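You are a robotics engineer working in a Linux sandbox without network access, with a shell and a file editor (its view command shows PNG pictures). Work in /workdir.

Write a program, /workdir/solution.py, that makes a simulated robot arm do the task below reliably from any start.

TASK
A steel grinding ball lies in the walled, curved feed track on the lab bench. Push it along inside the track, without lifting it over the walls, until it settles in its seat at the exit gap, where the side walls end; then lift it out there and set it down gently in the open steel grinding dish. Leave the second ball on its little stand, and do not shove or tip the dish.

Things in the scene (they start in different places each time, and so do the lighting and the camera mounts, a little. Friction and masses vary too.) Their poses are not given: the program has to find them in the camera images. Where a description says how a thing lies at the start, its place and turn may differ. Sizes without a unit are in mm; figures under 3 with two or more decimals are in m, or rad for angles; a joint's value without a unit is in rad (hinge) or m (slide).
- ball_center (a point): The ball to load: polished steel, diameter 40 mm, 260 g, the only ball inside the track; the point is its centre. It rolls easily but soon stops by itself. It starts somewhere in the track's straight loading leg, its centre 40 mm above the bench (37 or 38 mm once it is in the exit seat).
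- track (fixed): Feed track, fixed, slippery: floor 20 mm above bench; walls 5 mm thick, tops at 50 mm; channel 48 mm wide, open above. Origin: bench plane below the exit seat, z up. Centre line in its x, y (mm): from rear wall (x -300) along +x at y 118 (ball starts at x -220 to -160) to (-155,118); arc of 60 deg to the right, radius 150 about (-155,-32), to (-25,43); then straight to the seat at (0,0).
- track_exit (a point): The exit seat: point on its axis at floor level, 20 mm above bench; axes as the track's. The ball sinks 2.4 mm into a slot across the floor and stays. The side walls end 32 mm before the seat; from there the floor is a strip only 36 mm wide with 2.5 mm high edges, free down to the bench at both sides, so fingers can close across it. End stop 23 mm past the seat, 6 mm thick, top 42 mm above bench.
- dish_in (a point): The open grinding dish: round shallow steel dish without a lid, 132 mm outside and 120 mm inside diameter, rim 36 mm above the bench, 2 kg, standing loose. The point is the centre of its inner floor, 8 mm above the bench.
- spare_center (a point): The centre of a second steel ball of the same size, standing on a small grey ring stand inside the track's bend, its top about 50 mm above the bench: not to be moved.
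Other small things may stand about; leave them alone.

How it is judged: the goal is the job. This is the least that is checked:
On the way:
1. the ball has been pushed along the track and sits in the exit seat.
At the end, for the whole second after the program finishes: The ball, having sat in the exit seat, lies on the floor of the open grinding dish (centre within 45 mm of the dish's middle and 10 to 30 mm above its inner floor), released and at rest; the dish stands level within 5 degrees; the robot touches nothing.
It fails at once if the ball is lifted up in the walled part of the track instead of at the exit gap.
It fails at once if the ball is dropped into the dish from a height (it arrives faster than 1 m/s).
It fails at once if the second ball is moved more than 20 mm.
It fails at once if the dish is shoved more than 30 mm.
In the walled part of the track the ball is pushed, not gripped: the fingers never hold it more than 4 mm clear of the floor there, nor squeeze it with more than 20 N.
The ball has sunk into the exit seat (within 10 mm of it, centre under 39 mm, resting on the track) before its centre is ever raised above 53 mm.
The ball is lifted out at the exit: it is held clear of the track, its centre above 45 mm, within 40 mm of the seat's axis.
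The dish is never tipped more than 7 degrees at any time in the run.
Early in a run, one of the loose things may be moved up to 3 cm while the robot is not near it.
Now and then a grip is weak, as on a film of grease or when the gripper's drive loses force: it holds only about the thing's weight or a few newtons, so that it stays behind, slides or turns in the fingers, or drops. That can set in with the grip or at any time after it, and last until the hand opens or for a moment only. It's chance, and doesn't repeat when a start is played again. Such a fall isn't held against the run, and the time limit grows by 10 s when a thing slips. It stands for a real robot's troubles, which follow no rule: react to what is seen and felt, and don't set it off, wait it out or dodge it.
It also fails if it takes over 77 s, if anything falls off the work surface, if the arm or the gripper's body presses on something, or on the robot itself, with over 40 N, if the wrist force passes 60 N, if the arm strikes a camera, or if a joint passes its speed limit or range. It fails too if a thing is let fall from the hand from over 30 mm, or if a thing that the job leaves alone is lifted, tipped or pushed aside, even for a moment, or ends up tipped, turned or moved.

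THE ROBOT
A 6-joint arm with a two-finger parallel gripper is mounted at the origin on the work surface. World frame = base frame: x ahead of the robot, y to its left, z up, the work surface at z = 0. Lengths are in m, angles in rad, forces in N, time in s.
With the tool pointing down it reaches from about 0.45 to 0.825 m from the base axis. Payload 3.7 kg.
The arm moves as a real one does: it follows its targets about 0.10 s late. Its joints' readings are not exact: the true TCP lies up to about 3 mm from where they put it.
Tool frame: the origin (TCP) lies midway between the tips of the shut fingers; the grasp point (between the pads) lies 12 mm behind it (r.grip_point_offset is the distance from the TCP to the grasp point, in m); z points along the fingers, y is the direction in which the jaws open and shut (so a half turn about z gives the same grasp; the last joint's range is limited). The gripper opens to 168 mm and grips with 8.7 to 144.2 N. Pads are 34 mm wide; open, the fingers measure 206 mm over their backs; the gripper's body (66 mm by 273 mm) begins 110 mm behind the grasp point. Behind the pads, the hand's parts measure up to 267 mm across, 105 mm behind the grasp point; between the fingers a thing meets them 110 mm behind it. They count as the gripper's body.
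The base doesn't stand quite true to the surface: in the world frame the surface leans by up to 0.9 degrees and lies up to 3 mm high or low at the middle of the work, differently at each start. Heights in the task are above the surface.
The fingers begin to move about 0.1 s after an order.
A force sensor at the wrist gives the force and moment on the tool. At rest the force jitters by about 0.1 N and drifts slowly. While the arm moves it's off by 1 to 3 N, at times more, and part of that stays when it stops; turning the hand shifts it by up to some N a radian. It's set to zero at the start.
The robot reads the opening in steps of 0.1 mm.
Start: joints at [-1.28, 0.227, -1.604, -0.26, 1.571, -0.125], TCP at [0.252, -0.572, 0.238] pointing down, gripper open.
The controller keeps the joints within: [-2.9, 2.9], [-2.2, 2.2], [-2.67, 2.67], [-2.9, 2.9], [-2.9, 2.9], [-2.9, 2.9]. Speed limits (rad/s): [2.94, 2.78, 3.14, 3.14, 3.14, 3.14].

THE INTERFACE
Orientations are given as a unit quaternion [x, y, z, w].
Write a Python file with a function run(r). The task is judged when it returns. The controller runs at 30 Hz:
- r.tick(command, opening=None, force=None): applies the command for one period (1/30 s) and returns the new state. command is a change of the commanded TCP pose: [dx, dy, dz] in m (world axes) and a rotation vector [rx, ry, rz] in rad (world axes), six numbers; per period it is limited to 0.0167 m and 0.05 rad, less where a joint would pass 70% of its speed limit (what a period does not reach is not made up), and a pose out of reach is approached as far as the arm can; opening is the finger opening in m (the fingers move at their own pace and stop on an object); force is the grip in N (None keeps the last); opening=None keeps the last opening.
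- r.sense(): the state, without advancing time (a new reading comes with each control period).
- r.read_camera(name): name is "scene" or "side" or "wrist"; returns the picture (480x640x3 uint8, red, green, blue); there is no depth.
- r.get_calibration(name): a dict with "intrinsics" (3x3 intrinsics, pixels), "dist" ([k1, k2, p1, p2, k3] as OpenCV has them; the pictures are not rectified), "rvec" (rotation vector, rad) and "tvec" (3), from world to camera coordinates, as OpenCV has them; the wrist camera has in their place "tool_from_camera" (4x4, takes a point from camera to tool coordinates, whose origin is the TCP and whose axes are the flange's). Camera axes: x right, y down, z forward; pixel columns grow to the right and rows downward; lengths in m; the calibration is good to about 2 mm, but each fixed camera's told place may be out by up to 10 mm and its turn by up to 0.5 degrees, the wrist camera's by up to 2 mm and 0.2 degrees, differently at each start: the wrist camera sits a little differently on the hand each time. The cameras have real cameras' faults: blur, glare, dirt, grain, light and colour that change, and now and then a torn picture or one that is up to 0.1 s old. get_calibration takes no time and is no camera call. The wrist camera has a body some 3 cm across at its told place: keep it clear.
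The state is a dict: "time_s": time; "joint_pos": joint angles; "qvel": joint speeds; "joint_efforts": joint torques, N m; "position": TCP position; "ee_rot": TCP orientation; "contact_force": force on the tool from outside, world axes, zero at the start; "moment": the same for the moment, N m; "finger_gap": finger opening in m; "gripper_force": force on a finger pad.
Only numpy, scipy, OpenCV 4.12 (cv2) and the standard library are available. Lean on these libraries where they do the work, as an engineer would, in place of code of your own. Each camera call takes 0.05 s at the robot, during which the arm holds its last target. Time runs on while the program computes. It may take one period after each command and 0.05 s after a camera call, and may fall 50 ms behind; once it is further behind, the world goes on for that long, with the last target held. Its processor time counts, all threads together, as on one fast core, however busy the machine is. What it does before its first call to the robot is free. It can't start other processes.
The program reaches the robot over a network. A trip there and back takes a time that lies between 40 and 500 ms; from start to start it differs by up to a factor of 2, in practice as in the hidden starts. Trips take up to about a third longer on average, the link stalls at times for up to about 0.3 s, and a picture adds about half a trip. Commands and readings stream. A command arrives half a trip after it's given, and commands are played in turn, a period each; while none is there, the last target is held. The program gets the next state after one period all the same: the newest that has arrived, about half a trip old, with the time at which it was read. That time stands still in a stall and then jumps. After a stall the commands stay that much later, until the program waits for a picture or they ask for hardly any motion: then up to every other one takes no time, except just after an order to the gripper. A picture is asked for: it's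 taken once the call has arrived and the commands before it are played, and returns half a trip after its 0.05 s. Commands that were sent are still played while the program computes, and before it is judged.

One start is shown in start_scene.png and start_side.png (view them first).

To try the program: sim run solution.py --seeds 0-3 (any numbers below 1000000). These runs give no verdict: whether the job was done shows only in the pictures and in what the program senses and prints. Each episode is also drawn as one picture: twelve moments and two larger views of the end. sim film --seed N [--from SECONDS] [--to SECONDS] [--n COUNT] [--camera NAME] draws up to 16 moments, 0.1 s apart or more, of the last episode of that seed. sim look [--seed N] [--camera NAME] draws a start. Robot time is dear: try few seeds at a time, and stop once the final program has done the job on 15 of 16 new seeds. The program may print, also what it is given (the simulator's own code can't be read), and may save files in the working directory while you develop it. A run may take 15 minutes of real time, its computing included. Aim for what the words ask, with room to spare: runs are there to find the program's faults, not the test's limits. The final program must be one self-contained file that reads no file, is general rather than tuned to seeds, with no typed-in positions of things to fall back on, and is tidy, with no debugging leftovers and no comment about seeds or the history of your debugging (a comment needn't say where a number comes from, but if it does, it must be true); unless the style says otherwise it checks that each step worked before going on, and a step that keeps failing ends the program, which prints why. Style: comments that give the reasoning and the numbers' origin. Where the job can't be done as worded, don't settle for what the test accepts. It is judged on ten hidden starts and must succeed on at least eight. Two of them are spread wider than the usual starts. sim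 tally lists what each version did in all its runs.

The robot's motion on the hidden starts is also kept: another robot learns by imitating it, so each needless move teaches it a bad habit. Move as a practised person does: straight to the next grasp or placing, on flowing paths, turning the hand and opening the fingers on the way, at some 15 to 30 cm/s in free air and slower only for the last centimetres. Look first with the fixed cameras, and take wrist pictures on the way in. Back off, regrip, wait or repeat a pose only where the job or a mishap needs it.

View /workdir/start_scene.png

View /workdir/start_side.png

```bash
cd /workdir; ls -la; sim --help; sim run --help; sim film --help; sim look --help; nproc; python3 -V
```

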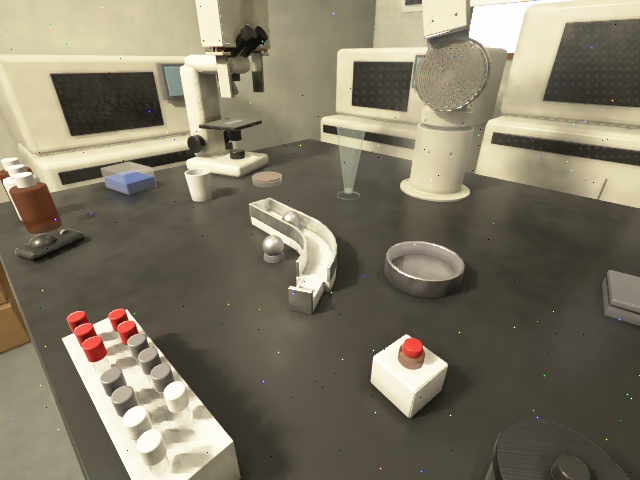

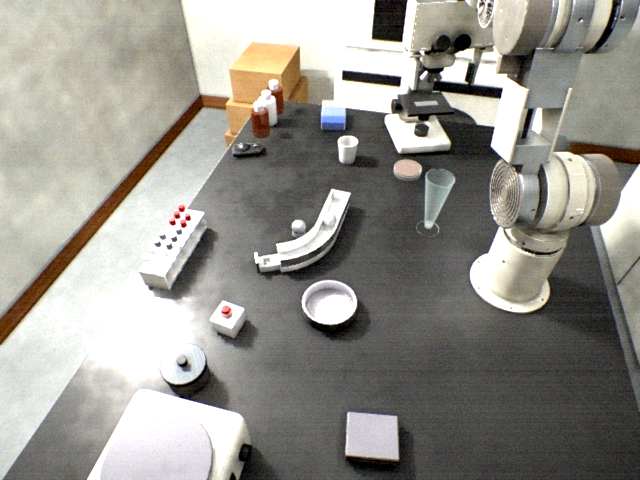

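```text
total 808
drwxr-xr-x  3 agent agent   4096 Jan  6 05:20 .
drwxr-xr-x 23 root  root    4096 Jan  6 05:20 ..
drwxr-xr-x  2 agent agent   4096 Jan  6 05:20 pics
-rw-r--r--  1 agent agent 329696 Jan  1  1970 start_scene.png
-rw-r--r--  1 agent agent 482842 Jan  1  1970 start_side.png
usage: sim [-h] {run,look,film,tally} ...

positional arguments:
  {run,look,film,tally}

options:
  -h, --help            show this help message and exit
usage: sim run [-h] [--seeds SEEDS] [--film] program

positional arguments:
  program

options:
  -h, --help     show this help message and exit
  --seeds SEEDS
  --film
usage: sim film [-h] [--seed SEED] [--from START] [--to STOP] [--n N]
                [--camera CAMERA]

options:
  -h, --help       show this help message and exit
  --seed SEED
  --from START
  --to STOP
  --n N
  --camera CAMERA
usage: sim look [-h] [--seed SEED] [--camera CAMERA]

options:
  -h, --help       show this help message and exit
  --seed SEED
  --camera CAMERA
4
Python 3.13.15
```

```bash
cd /workdir; for s in 0 1 2 3 4 5; do sim look --seed $s; done; sim look --seed 0 --camera wrist; ls pics; sim tally
```

```text
picture: /workdir/pics/look_1.png
picture: /workdir/pics/look_2.png
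picture: /workdir/pics/look_3.png
picture: /workdir/pics/look_4.png
picture: /workdir/pics/look_5.png
picture: /workdir/pics/look_6.png
picture: /workdir/pics/look_7.png
look_1.png
look_2.png
look_3.png
look_4.png
look_5.png
look_6.png
look_7.png
no runs yet
```

```bash
cd /workdir; python3 -c "
import cv2,numpy as np
im=[cv2.imread(f'pics/look_{i}.png') for i in range(1,8)]
print([i.shape for i in im])
cv2.imwrite('m.png',np.vstack([np.hstack(im[0:2]),np.hstack(im[2:4]),np.hstack(im[4:6])]))"
```

View /workdir/m.png

View /workdir/pics/look_7.png

```text
[(480, 640, 3), (480, 640, 3), (480, 640, 3), (480, 640, 3), (480, 640, 3), (480, 640, 3), (480, 640, 3)]
```

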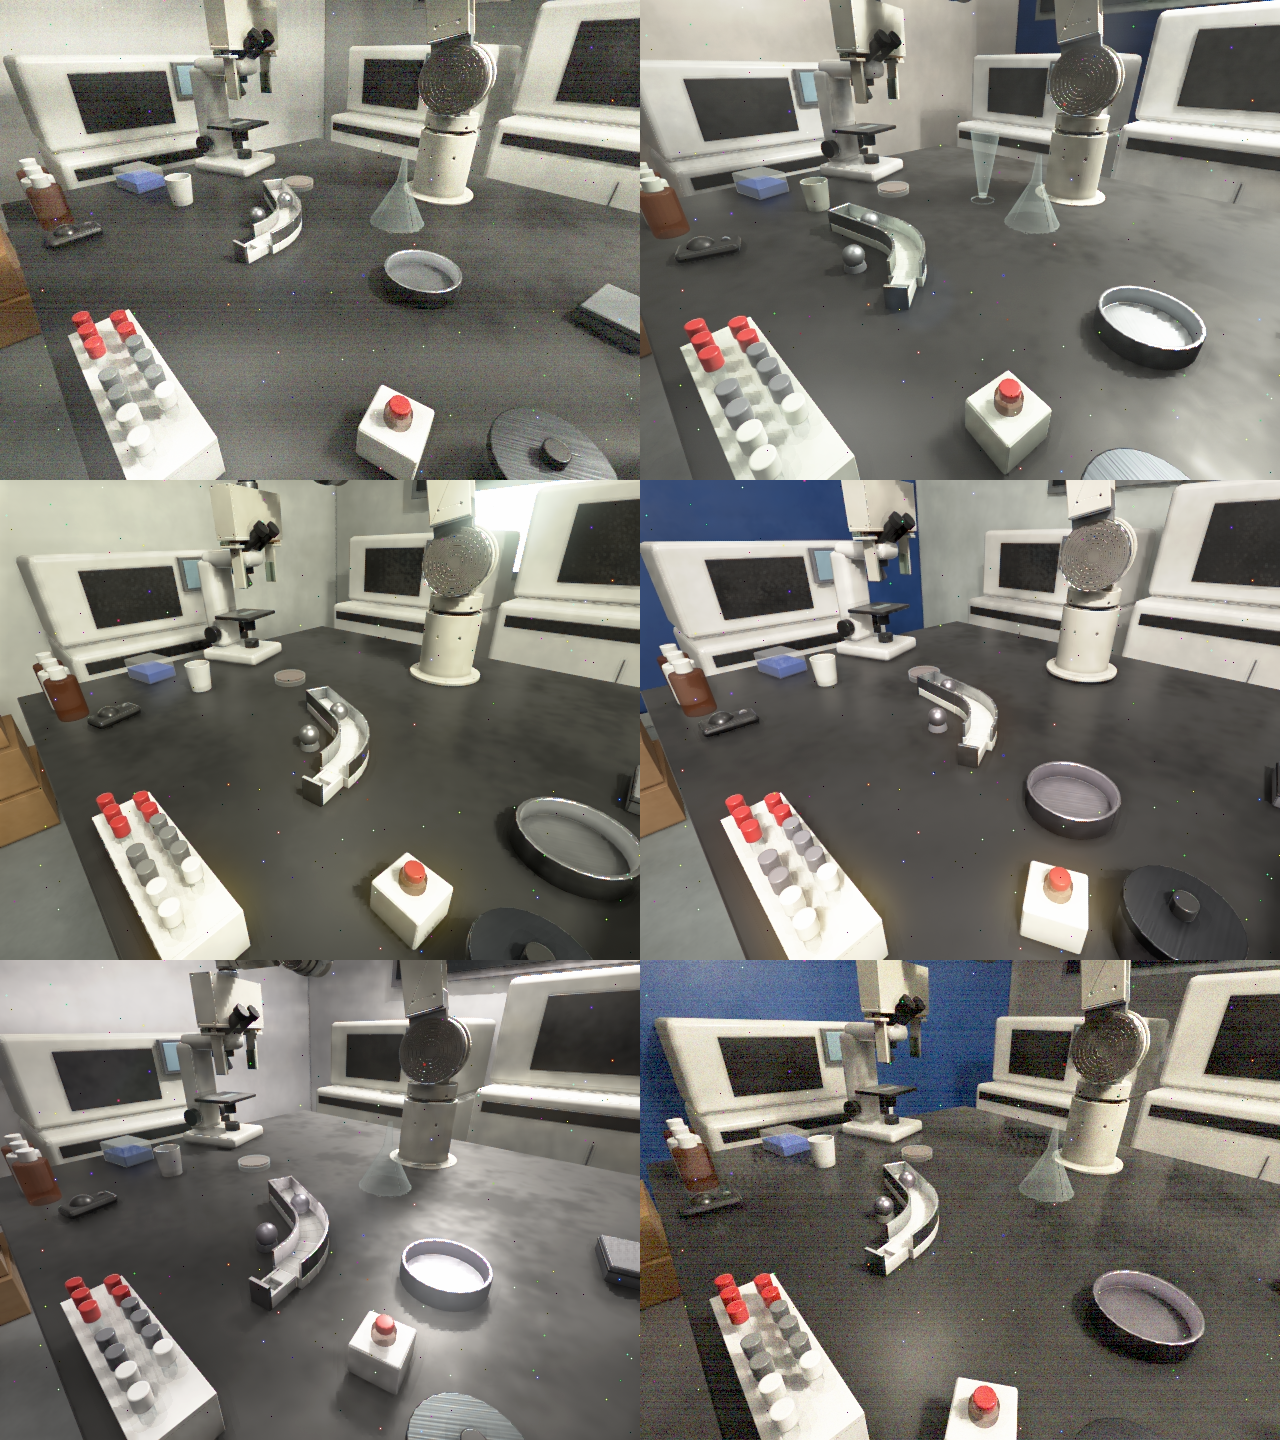

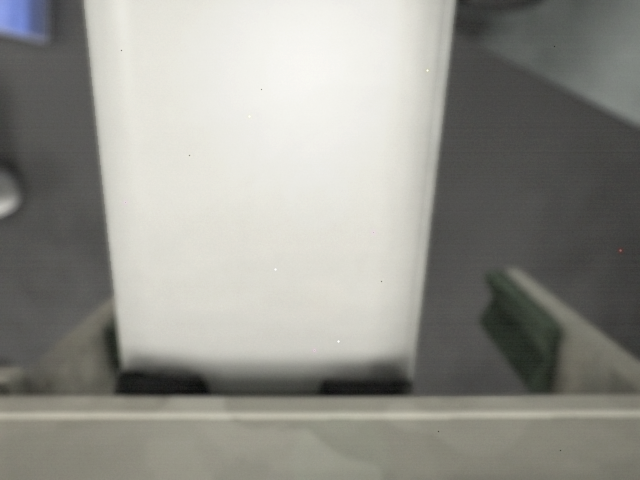

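```bash
cd /workdir; mkdir -p d; cat > grab.py <<'E'
import numpy as np, pickle, time, os
def run(r):
    s=r.sense(); out={'s':s}
    for n in ('scene','side','wrist'):
        out['c_'+n]=r.get_calibration(n)
    for n in ('scene','side','wrist'):
        out[n]=[r.read_camera(n)]
        print(n,r.sense()['time_s'])
    k=len([f for f in os.listdir('/workdir/d') if f.startswith('g')])
    pickle.dump(out,open('/workdir/d/g%d_%d.pk'%(k,int(abs(out['c_scene']['tvec'][0])*1e6)),'wb'))
    if k==0:
        print(s,r.grip_point_offset,[a for a in dir(r) if a[0]!='_'])
        for n in ('scene','side','wrist'): print(out['c_'+n])
E
time sim run grab.py --seeds 0-1; ls d
```

```text
seed 0: ran (1.77 s)
  peaks (forces smoothed over 0.04 s; joint_speed as a share of its limit): {'wrist_N': 0.04, 'joint_speed': 0.0}
  printed:
    scene 0.125
    side 0.2833
    wrist 0.4333
    {'time_s': 0.0, 'joint_pos': array([-1.28010118,  0.22662112, -1.60495142, -0.25953055,  1.57080271,
           -0.12510985]), 'qvel': array([ 6.53915914e-04, -2.55584964e-04, -1.05769351e-03, -6.72696826e-04,
           -1.00151655e-03,  7.62831754e-05]), 'joint_efforts': array([-1.77607027e-01, -4.92982688e+01,  3.36990650e+01, -8.79588762e+00,
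           -2.07720359e-02,  2.74267177e-03]), 'position': array([ 0.25233996, -0.57132086,  0.23796246]), 'ee_rot': array([ 8.37832295e-01, -5.45927337e-01, -4.73261144e-04, -4.04917279e-04]), 'contact_force': array([0., 0., 0.]), 'moment': array([-3.56565550e-05, -5.01699120e-04,  3.03483015e-04]), 'gripper_force': 0.0, 'finger_gap': 0.16797900000000002} 0.0115 ['MotionError', 'get_calibration', 'grip_point_offset', 'read_camera', 'sense', 'tick']
    {'intrinsics': array([[332.13333333,   0.        , 319.5       ],
           [  0.        , 332.13333333, 239.5       ],
           [  0.        ,   0.        ,   1.        ]]), 'dist': array([0.0016, 0.    , 0.    , 0.    , 0.    ]), 'rvec': array([ 0.90019787,  2.24930094, -1.29468961]), 'tvec': array([ 0.34791715, -0.13147972,  0.99796924])}
    {'intrinsics': array([[435.06,   0.  , 317.55],
           [  0.  , 434.46, 239.66],
           [  0.  ,   0.  ,   1.  ]]), 'dist': array([-0.05533,  0.06123, -0.00026,  0.00124, -0.02078]), 'rvec': array([ 0.3986283 , -2.80595761,  1.13355123]), 'tvec': array([0.50072919, 0.13710619, 1.09299371])}
    {'intrinsics': array([[432.09,   0.  , 322.49],
           [  0.  , 431.62, 238.81],
           [  0.  ,   0.  ,   1.  ]]), 'dist': array([-5.504e-02,  6.295e-02, -9.800e-04,  9.000e-05, -2.065e-02]), 'tool_from_camera': array([[ 3.12626209e-04, -9.57679189e-01, -2.87837583e-01,
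             9.85895077e-02],
           [ 9.99999752e-01,  1.17778975e-04,  6.94251445e-04,
            -3.61943397e-03],
           [-6.30968945e-04, -2.87837729e-01,  9.57678988e-01,
            -2.18604638e-01],
           [ 0.00000000e+00,  0.00000000e+00,  0.00000000e+00,
             1.00000000e+00]])}
seed 1: ran (1.71 s)
  peaks (forces smoothed over 0.04 s; joint_speed as a share of its limit): {'wrist_N': 0.03, 'joint_speed': 0.0}
  printed:
    scene 0.1083
    side 0.25
    wrist 0.3833
2 run
g0_347917.pk
g1_327416.pk

real	0m2.995s
user	0m0.020s
sys	0m0.008s
```

```bash
cd /workdir; sim run grab.py --seeds 2-19 | grep -E "seed|wrist 0"; python3 -c "
import cv2,numpy as np,pickle,glob
fs=sorted(glob.glob('d/g*.pk'),key=lambda f:int(f[3:].split('_')[0]))
D=[pickle.load(open(f,'rb')) for f in fs]
for d in D[:4]:
  for n in ('scene','side'):
    c=d['c_'+n];R=cv2.Rodrigues(c['rvec'])[0];print(n,-R.T@c['tvec'],c['intrinsics'][0,0],c['dist'])
  print(d['s']['position'],d['s']['ee_rot'])
def ortho(d,n,z=0.03):
    c=d['c_'+n]
    X,Y=np.meshgrid(np.arange(0.1,1.0,0.002),np.arange(0.5,-0.7,-0.002))
    P=np.stack([X,Y,X*0+z],-1).reshape(-1,3)
    uv=cv2.projectPoints(P,c['rvec'],c['tvec'],c['intrinsics'],c['dist'])[0].reshape(*X.shape,2).astype('f')
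    return cv2.remap(d[n][0],uv[...,0],uv[...,1],1)[...,::-1]
cv2.imwrite('m.png',np.vstack([np.hstack([ortho(d,'side') for d in D[k:k+4]]) for k in (0,4)]))
cv2.imwrite('m2.png',np.vstack([np.hstack([d['side'][0][100:420,150:550,::-1] for d in D[k:k+4]]) for k in (0,4,8,12,16)]))
"
```

View /workdir/m.png

View /workdir/m2.png

```text
seed 2: ran (1.68 s)
    wrist 0.3583
seed 3: ran (1.63 s)
    wrist 0.3167
seed 4: ran (1.71 s)
    wrist 0.3833
seed 5: ran (1.64 s)
    wrist 0.325
seed 6: ran (1.71 s)
    wrist 0.3833
seed 7: ran (1.72 s)
    wrist 0.4
seed 8: ran (1.72 s)
    wrist 0.3917
seed 9: ran (1.65 s)
    wrist 0.325
seed 10: ran (1.71 s)
    wrist 0.3833
seed 11: ran (1.72 s)
    wrist 0.4
seed 12: ran (1.65 s)
    wrist 0.325
seed 13: ran (1.63 s)
    wrist 0.3167
seed 14: ran (1.7 s)
    wrist 0.375
seed 15: ran (1.65 s)
    wrist 0.3333
seed 16: ran (1.72 s)
    wrist 0.3917
seed 17: ran (1.75 s)
    wrist 0.4167
seed 18: ran (1.71 s)
    wrist 0.3833
seed 19: ran (1.7 s)
    wrist 0.375
scene [0.90393358 0.42052806 0.37461461] 332.13333333333327 [0.0016 0.     0.     0.     0.    ]
side [0.31472664 0.77390156 0.87532085] 435.06 [-0.05533  0.06123 -0.00026  0.00124 -0.02078]
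[ 0.25233996 -0.57132086  0.23796246] [ 8.37832295e-01 -5.45927337e-01 -4.73261144e-04 -4.04917279e-04]
scene [0.91236723 0.40366106 0.32105981] 332.13333333333327 [0.0016 0.     0.     0.     0.    ]
side [0.32513654 0.79582113 0.88276547] 435.06 [-0.05533  0.06123 -0.00026  0.00124 -0.02078]
[ 0.25233536 -0.57132201  0.23795831] [ 8.37827663e-01 -5.45934443e-01 -4.76435490e-04 -4.04053343e-04]
scene [0.92092437 0.42935053 0.35525219] 332.13333333333327 [0.0016 0.     0.     0.     0.    ]
side [0.30917122 0.79205296 0.91059349] 435.06 [-0.05533  0.06123 -0.00026  0.00124 -0.02078]
[ 0.25233461 -0.57127453  0.23758612] [ 8.37831301e-01 -5.45928431e-01 -7.04945420e-04 -6.01902026e-04]
scene [0.91711088 0.41695551 0.35748078] 332.13333333333327 [0.0016 0.     0.     0.     0.    ]
side [0.28103897 0.80512581 0.86654934] 435.06 [-0.05533  0.06123 -0.00026  0.00124 -0.02078]
[ 0.25234051 -0.57127258  0.23758295] [ 8.37832873e-01 -5.45926015e-01 -6.99712853e-04 -6.10593608e-04]
```

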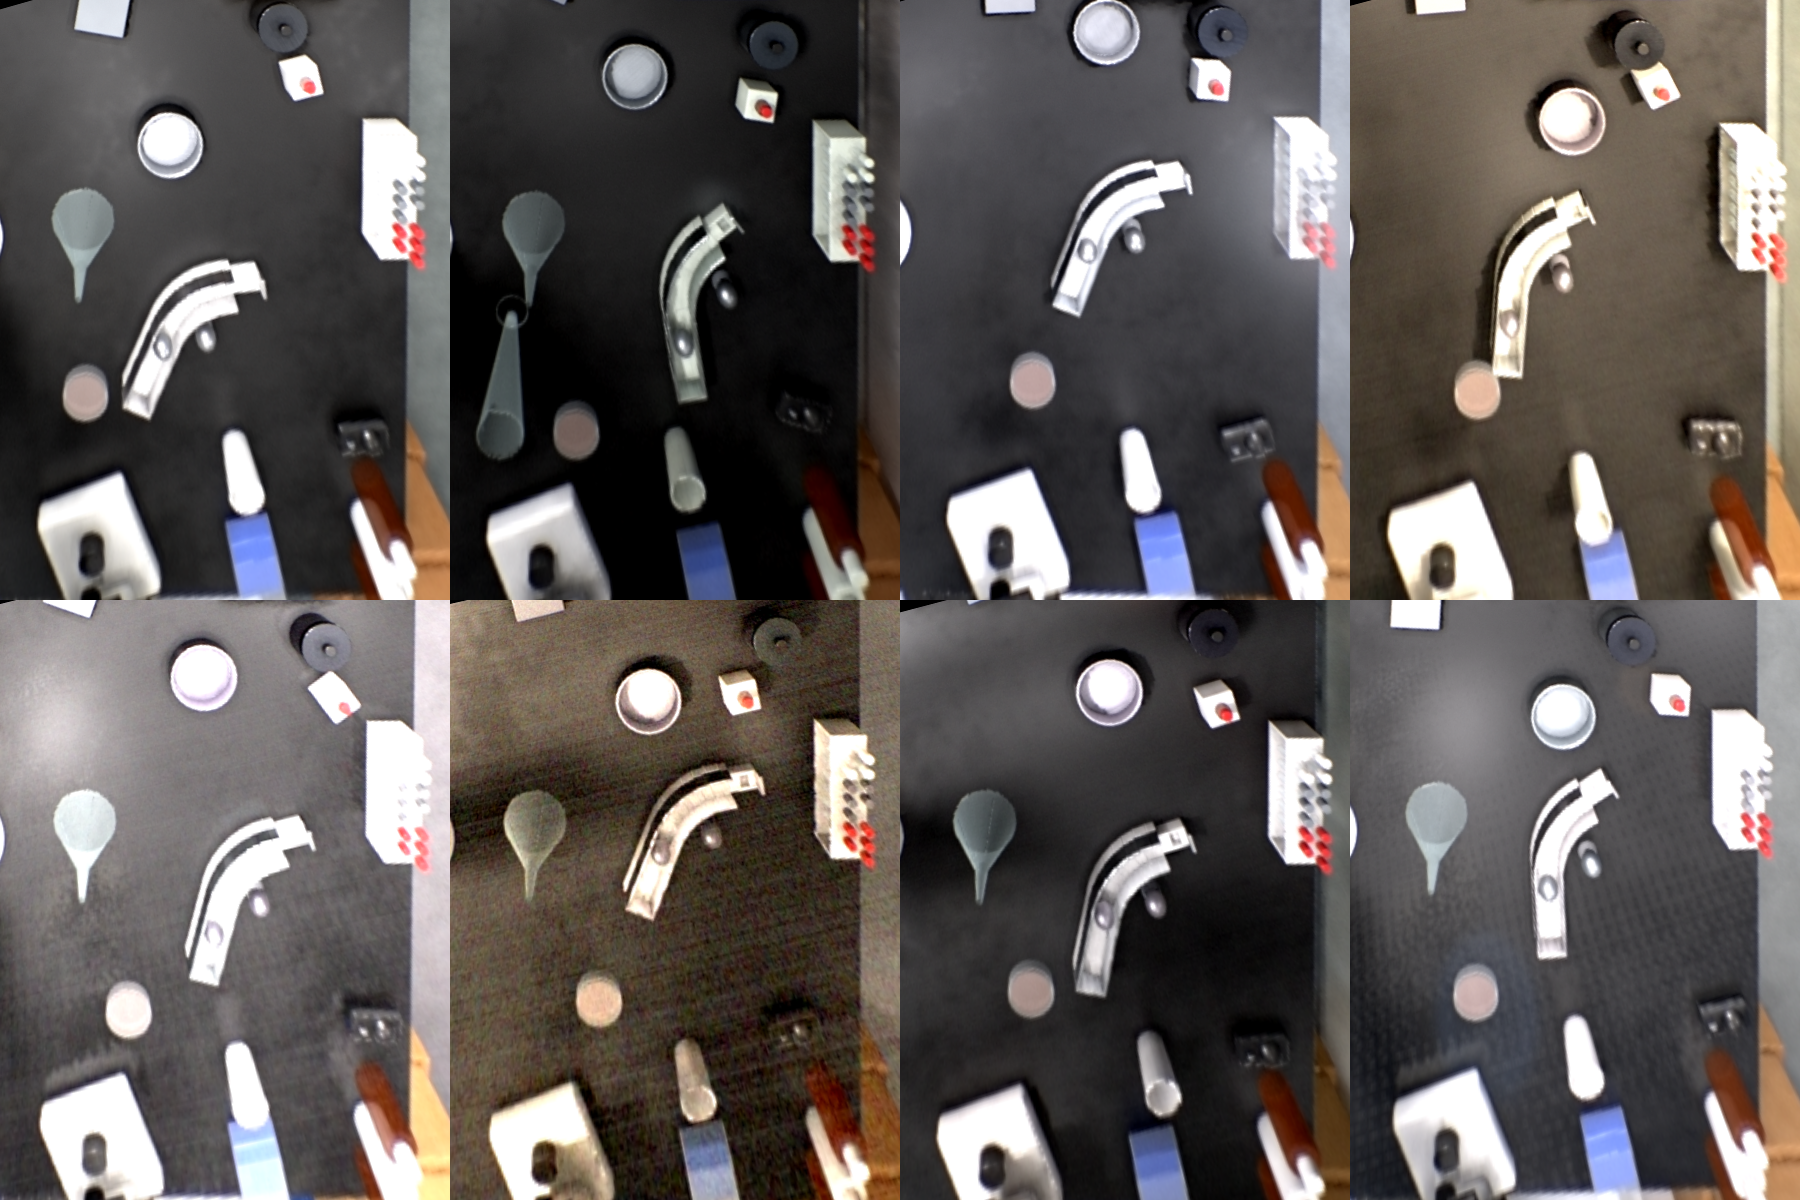

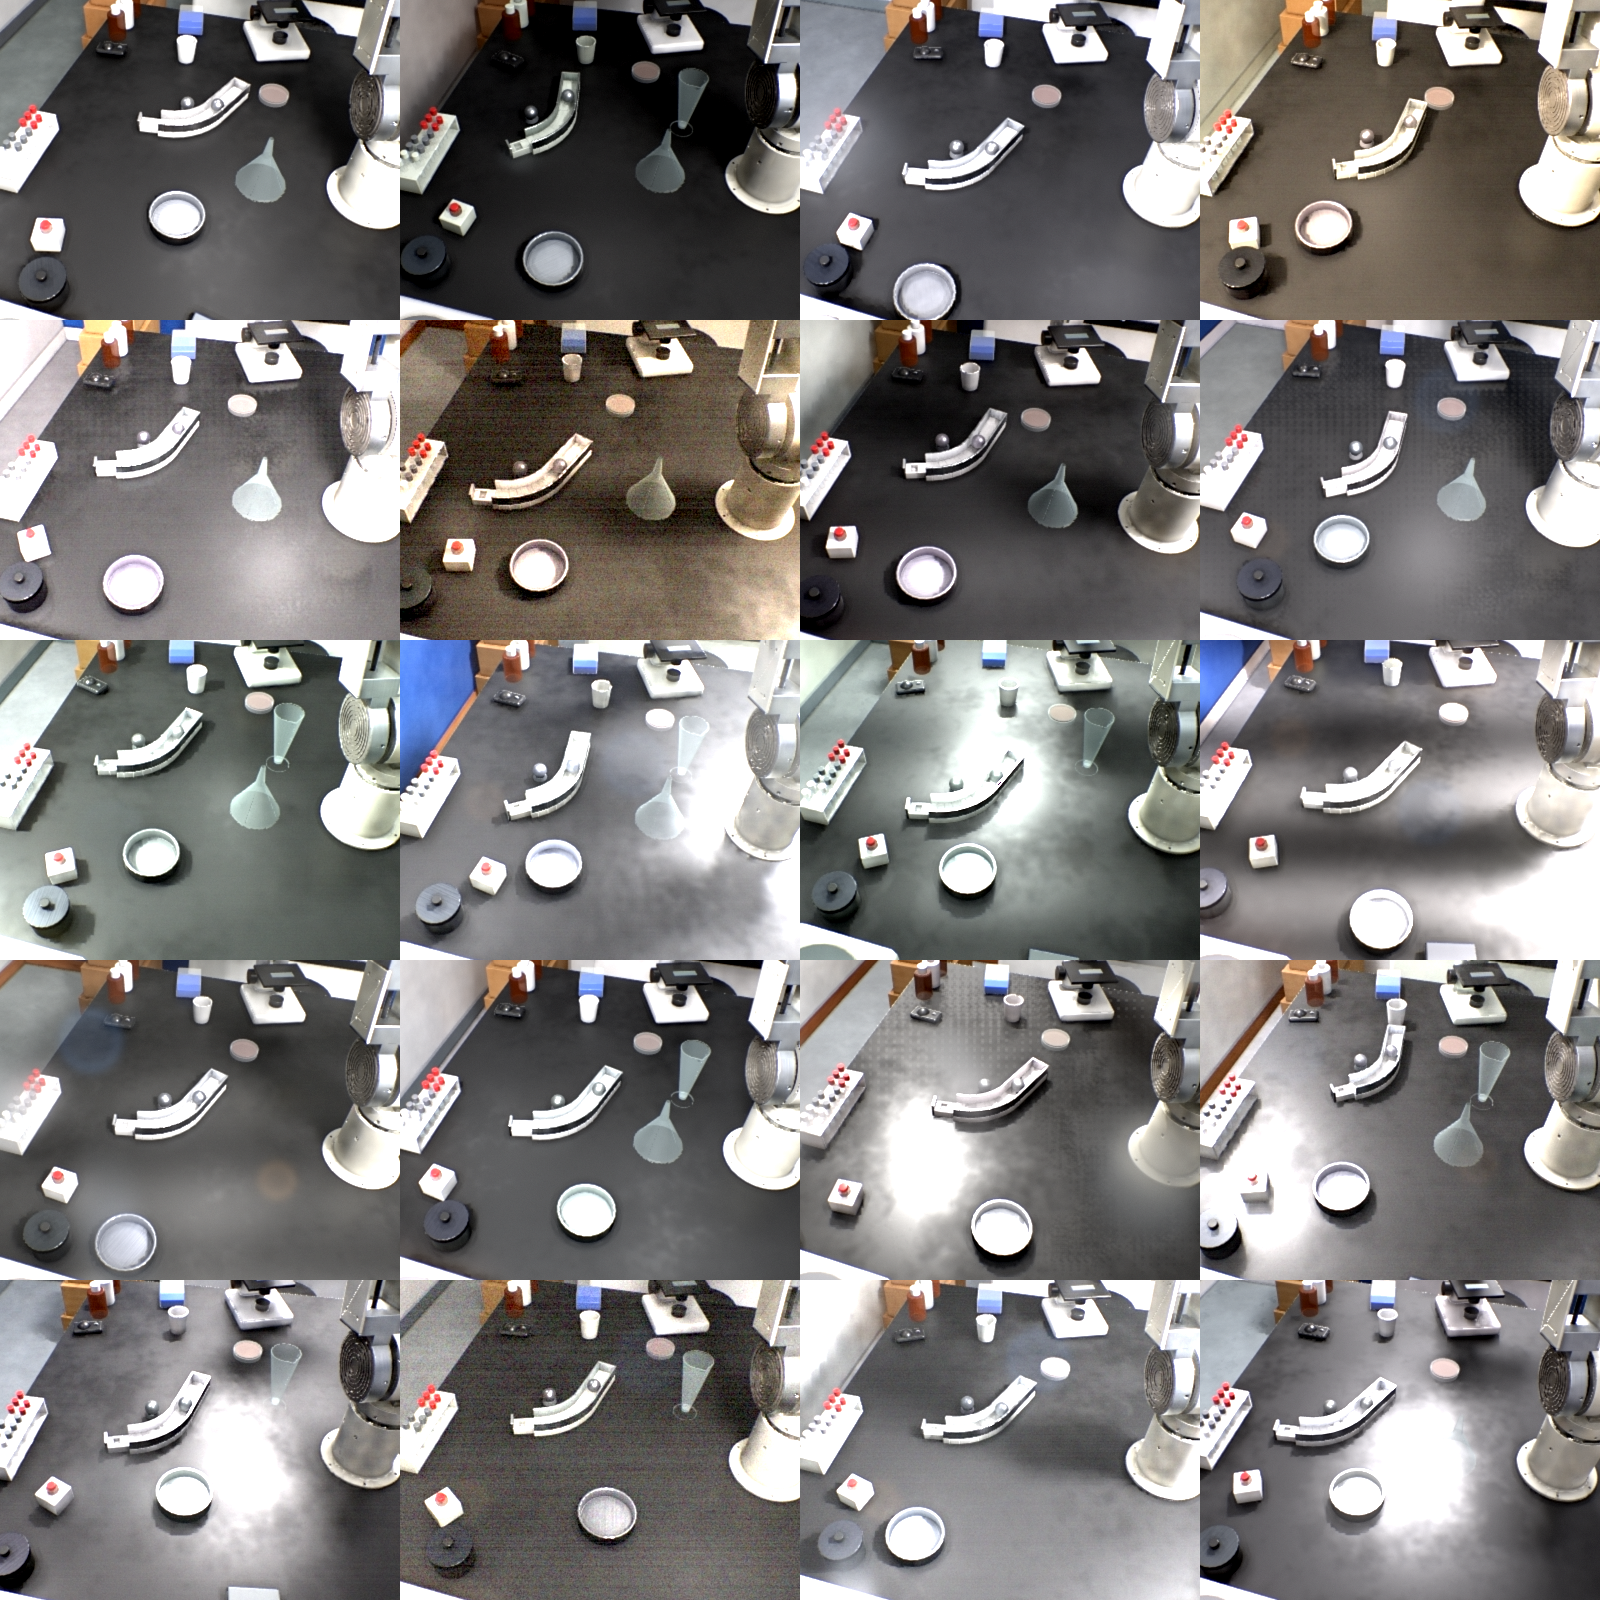

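```bash
cd /workdir; cat > ld.py <<'E'
import cv2,numpy as np,pickle,glob
fs=sorted(glob.glob('d/g*.pk'),key=lambda f:int(f[3:].split('_')[0]))
D=[pickle.load(open(f,'rb')) for f in fs]
E
python3 -c "
from ld import *
z=lambda i:cv2.resize(np.ascontiguousarray(i[...,::-1]),None,fx=3,fy=3,interpolation=cv2.INTER_CUBIC)
cv2.imwrite('m.png',np.vstack([np.hstack([z(D[k]['scene'][0][0:190,150:330]) for k in (1,2,3)]),np.hstack([z(D[k]['side'][0][0:190,360:540]) for k in (1,2,3)])]))
cv2.imwrite('m2.png',np.vstack([np.hstack([d['wrist'][0][::2,::2,::-1] for d in D[k:k+4]]) for k in (0,4,8)]))
"
```

View /workdir/m.png

View /workdir/m2.png

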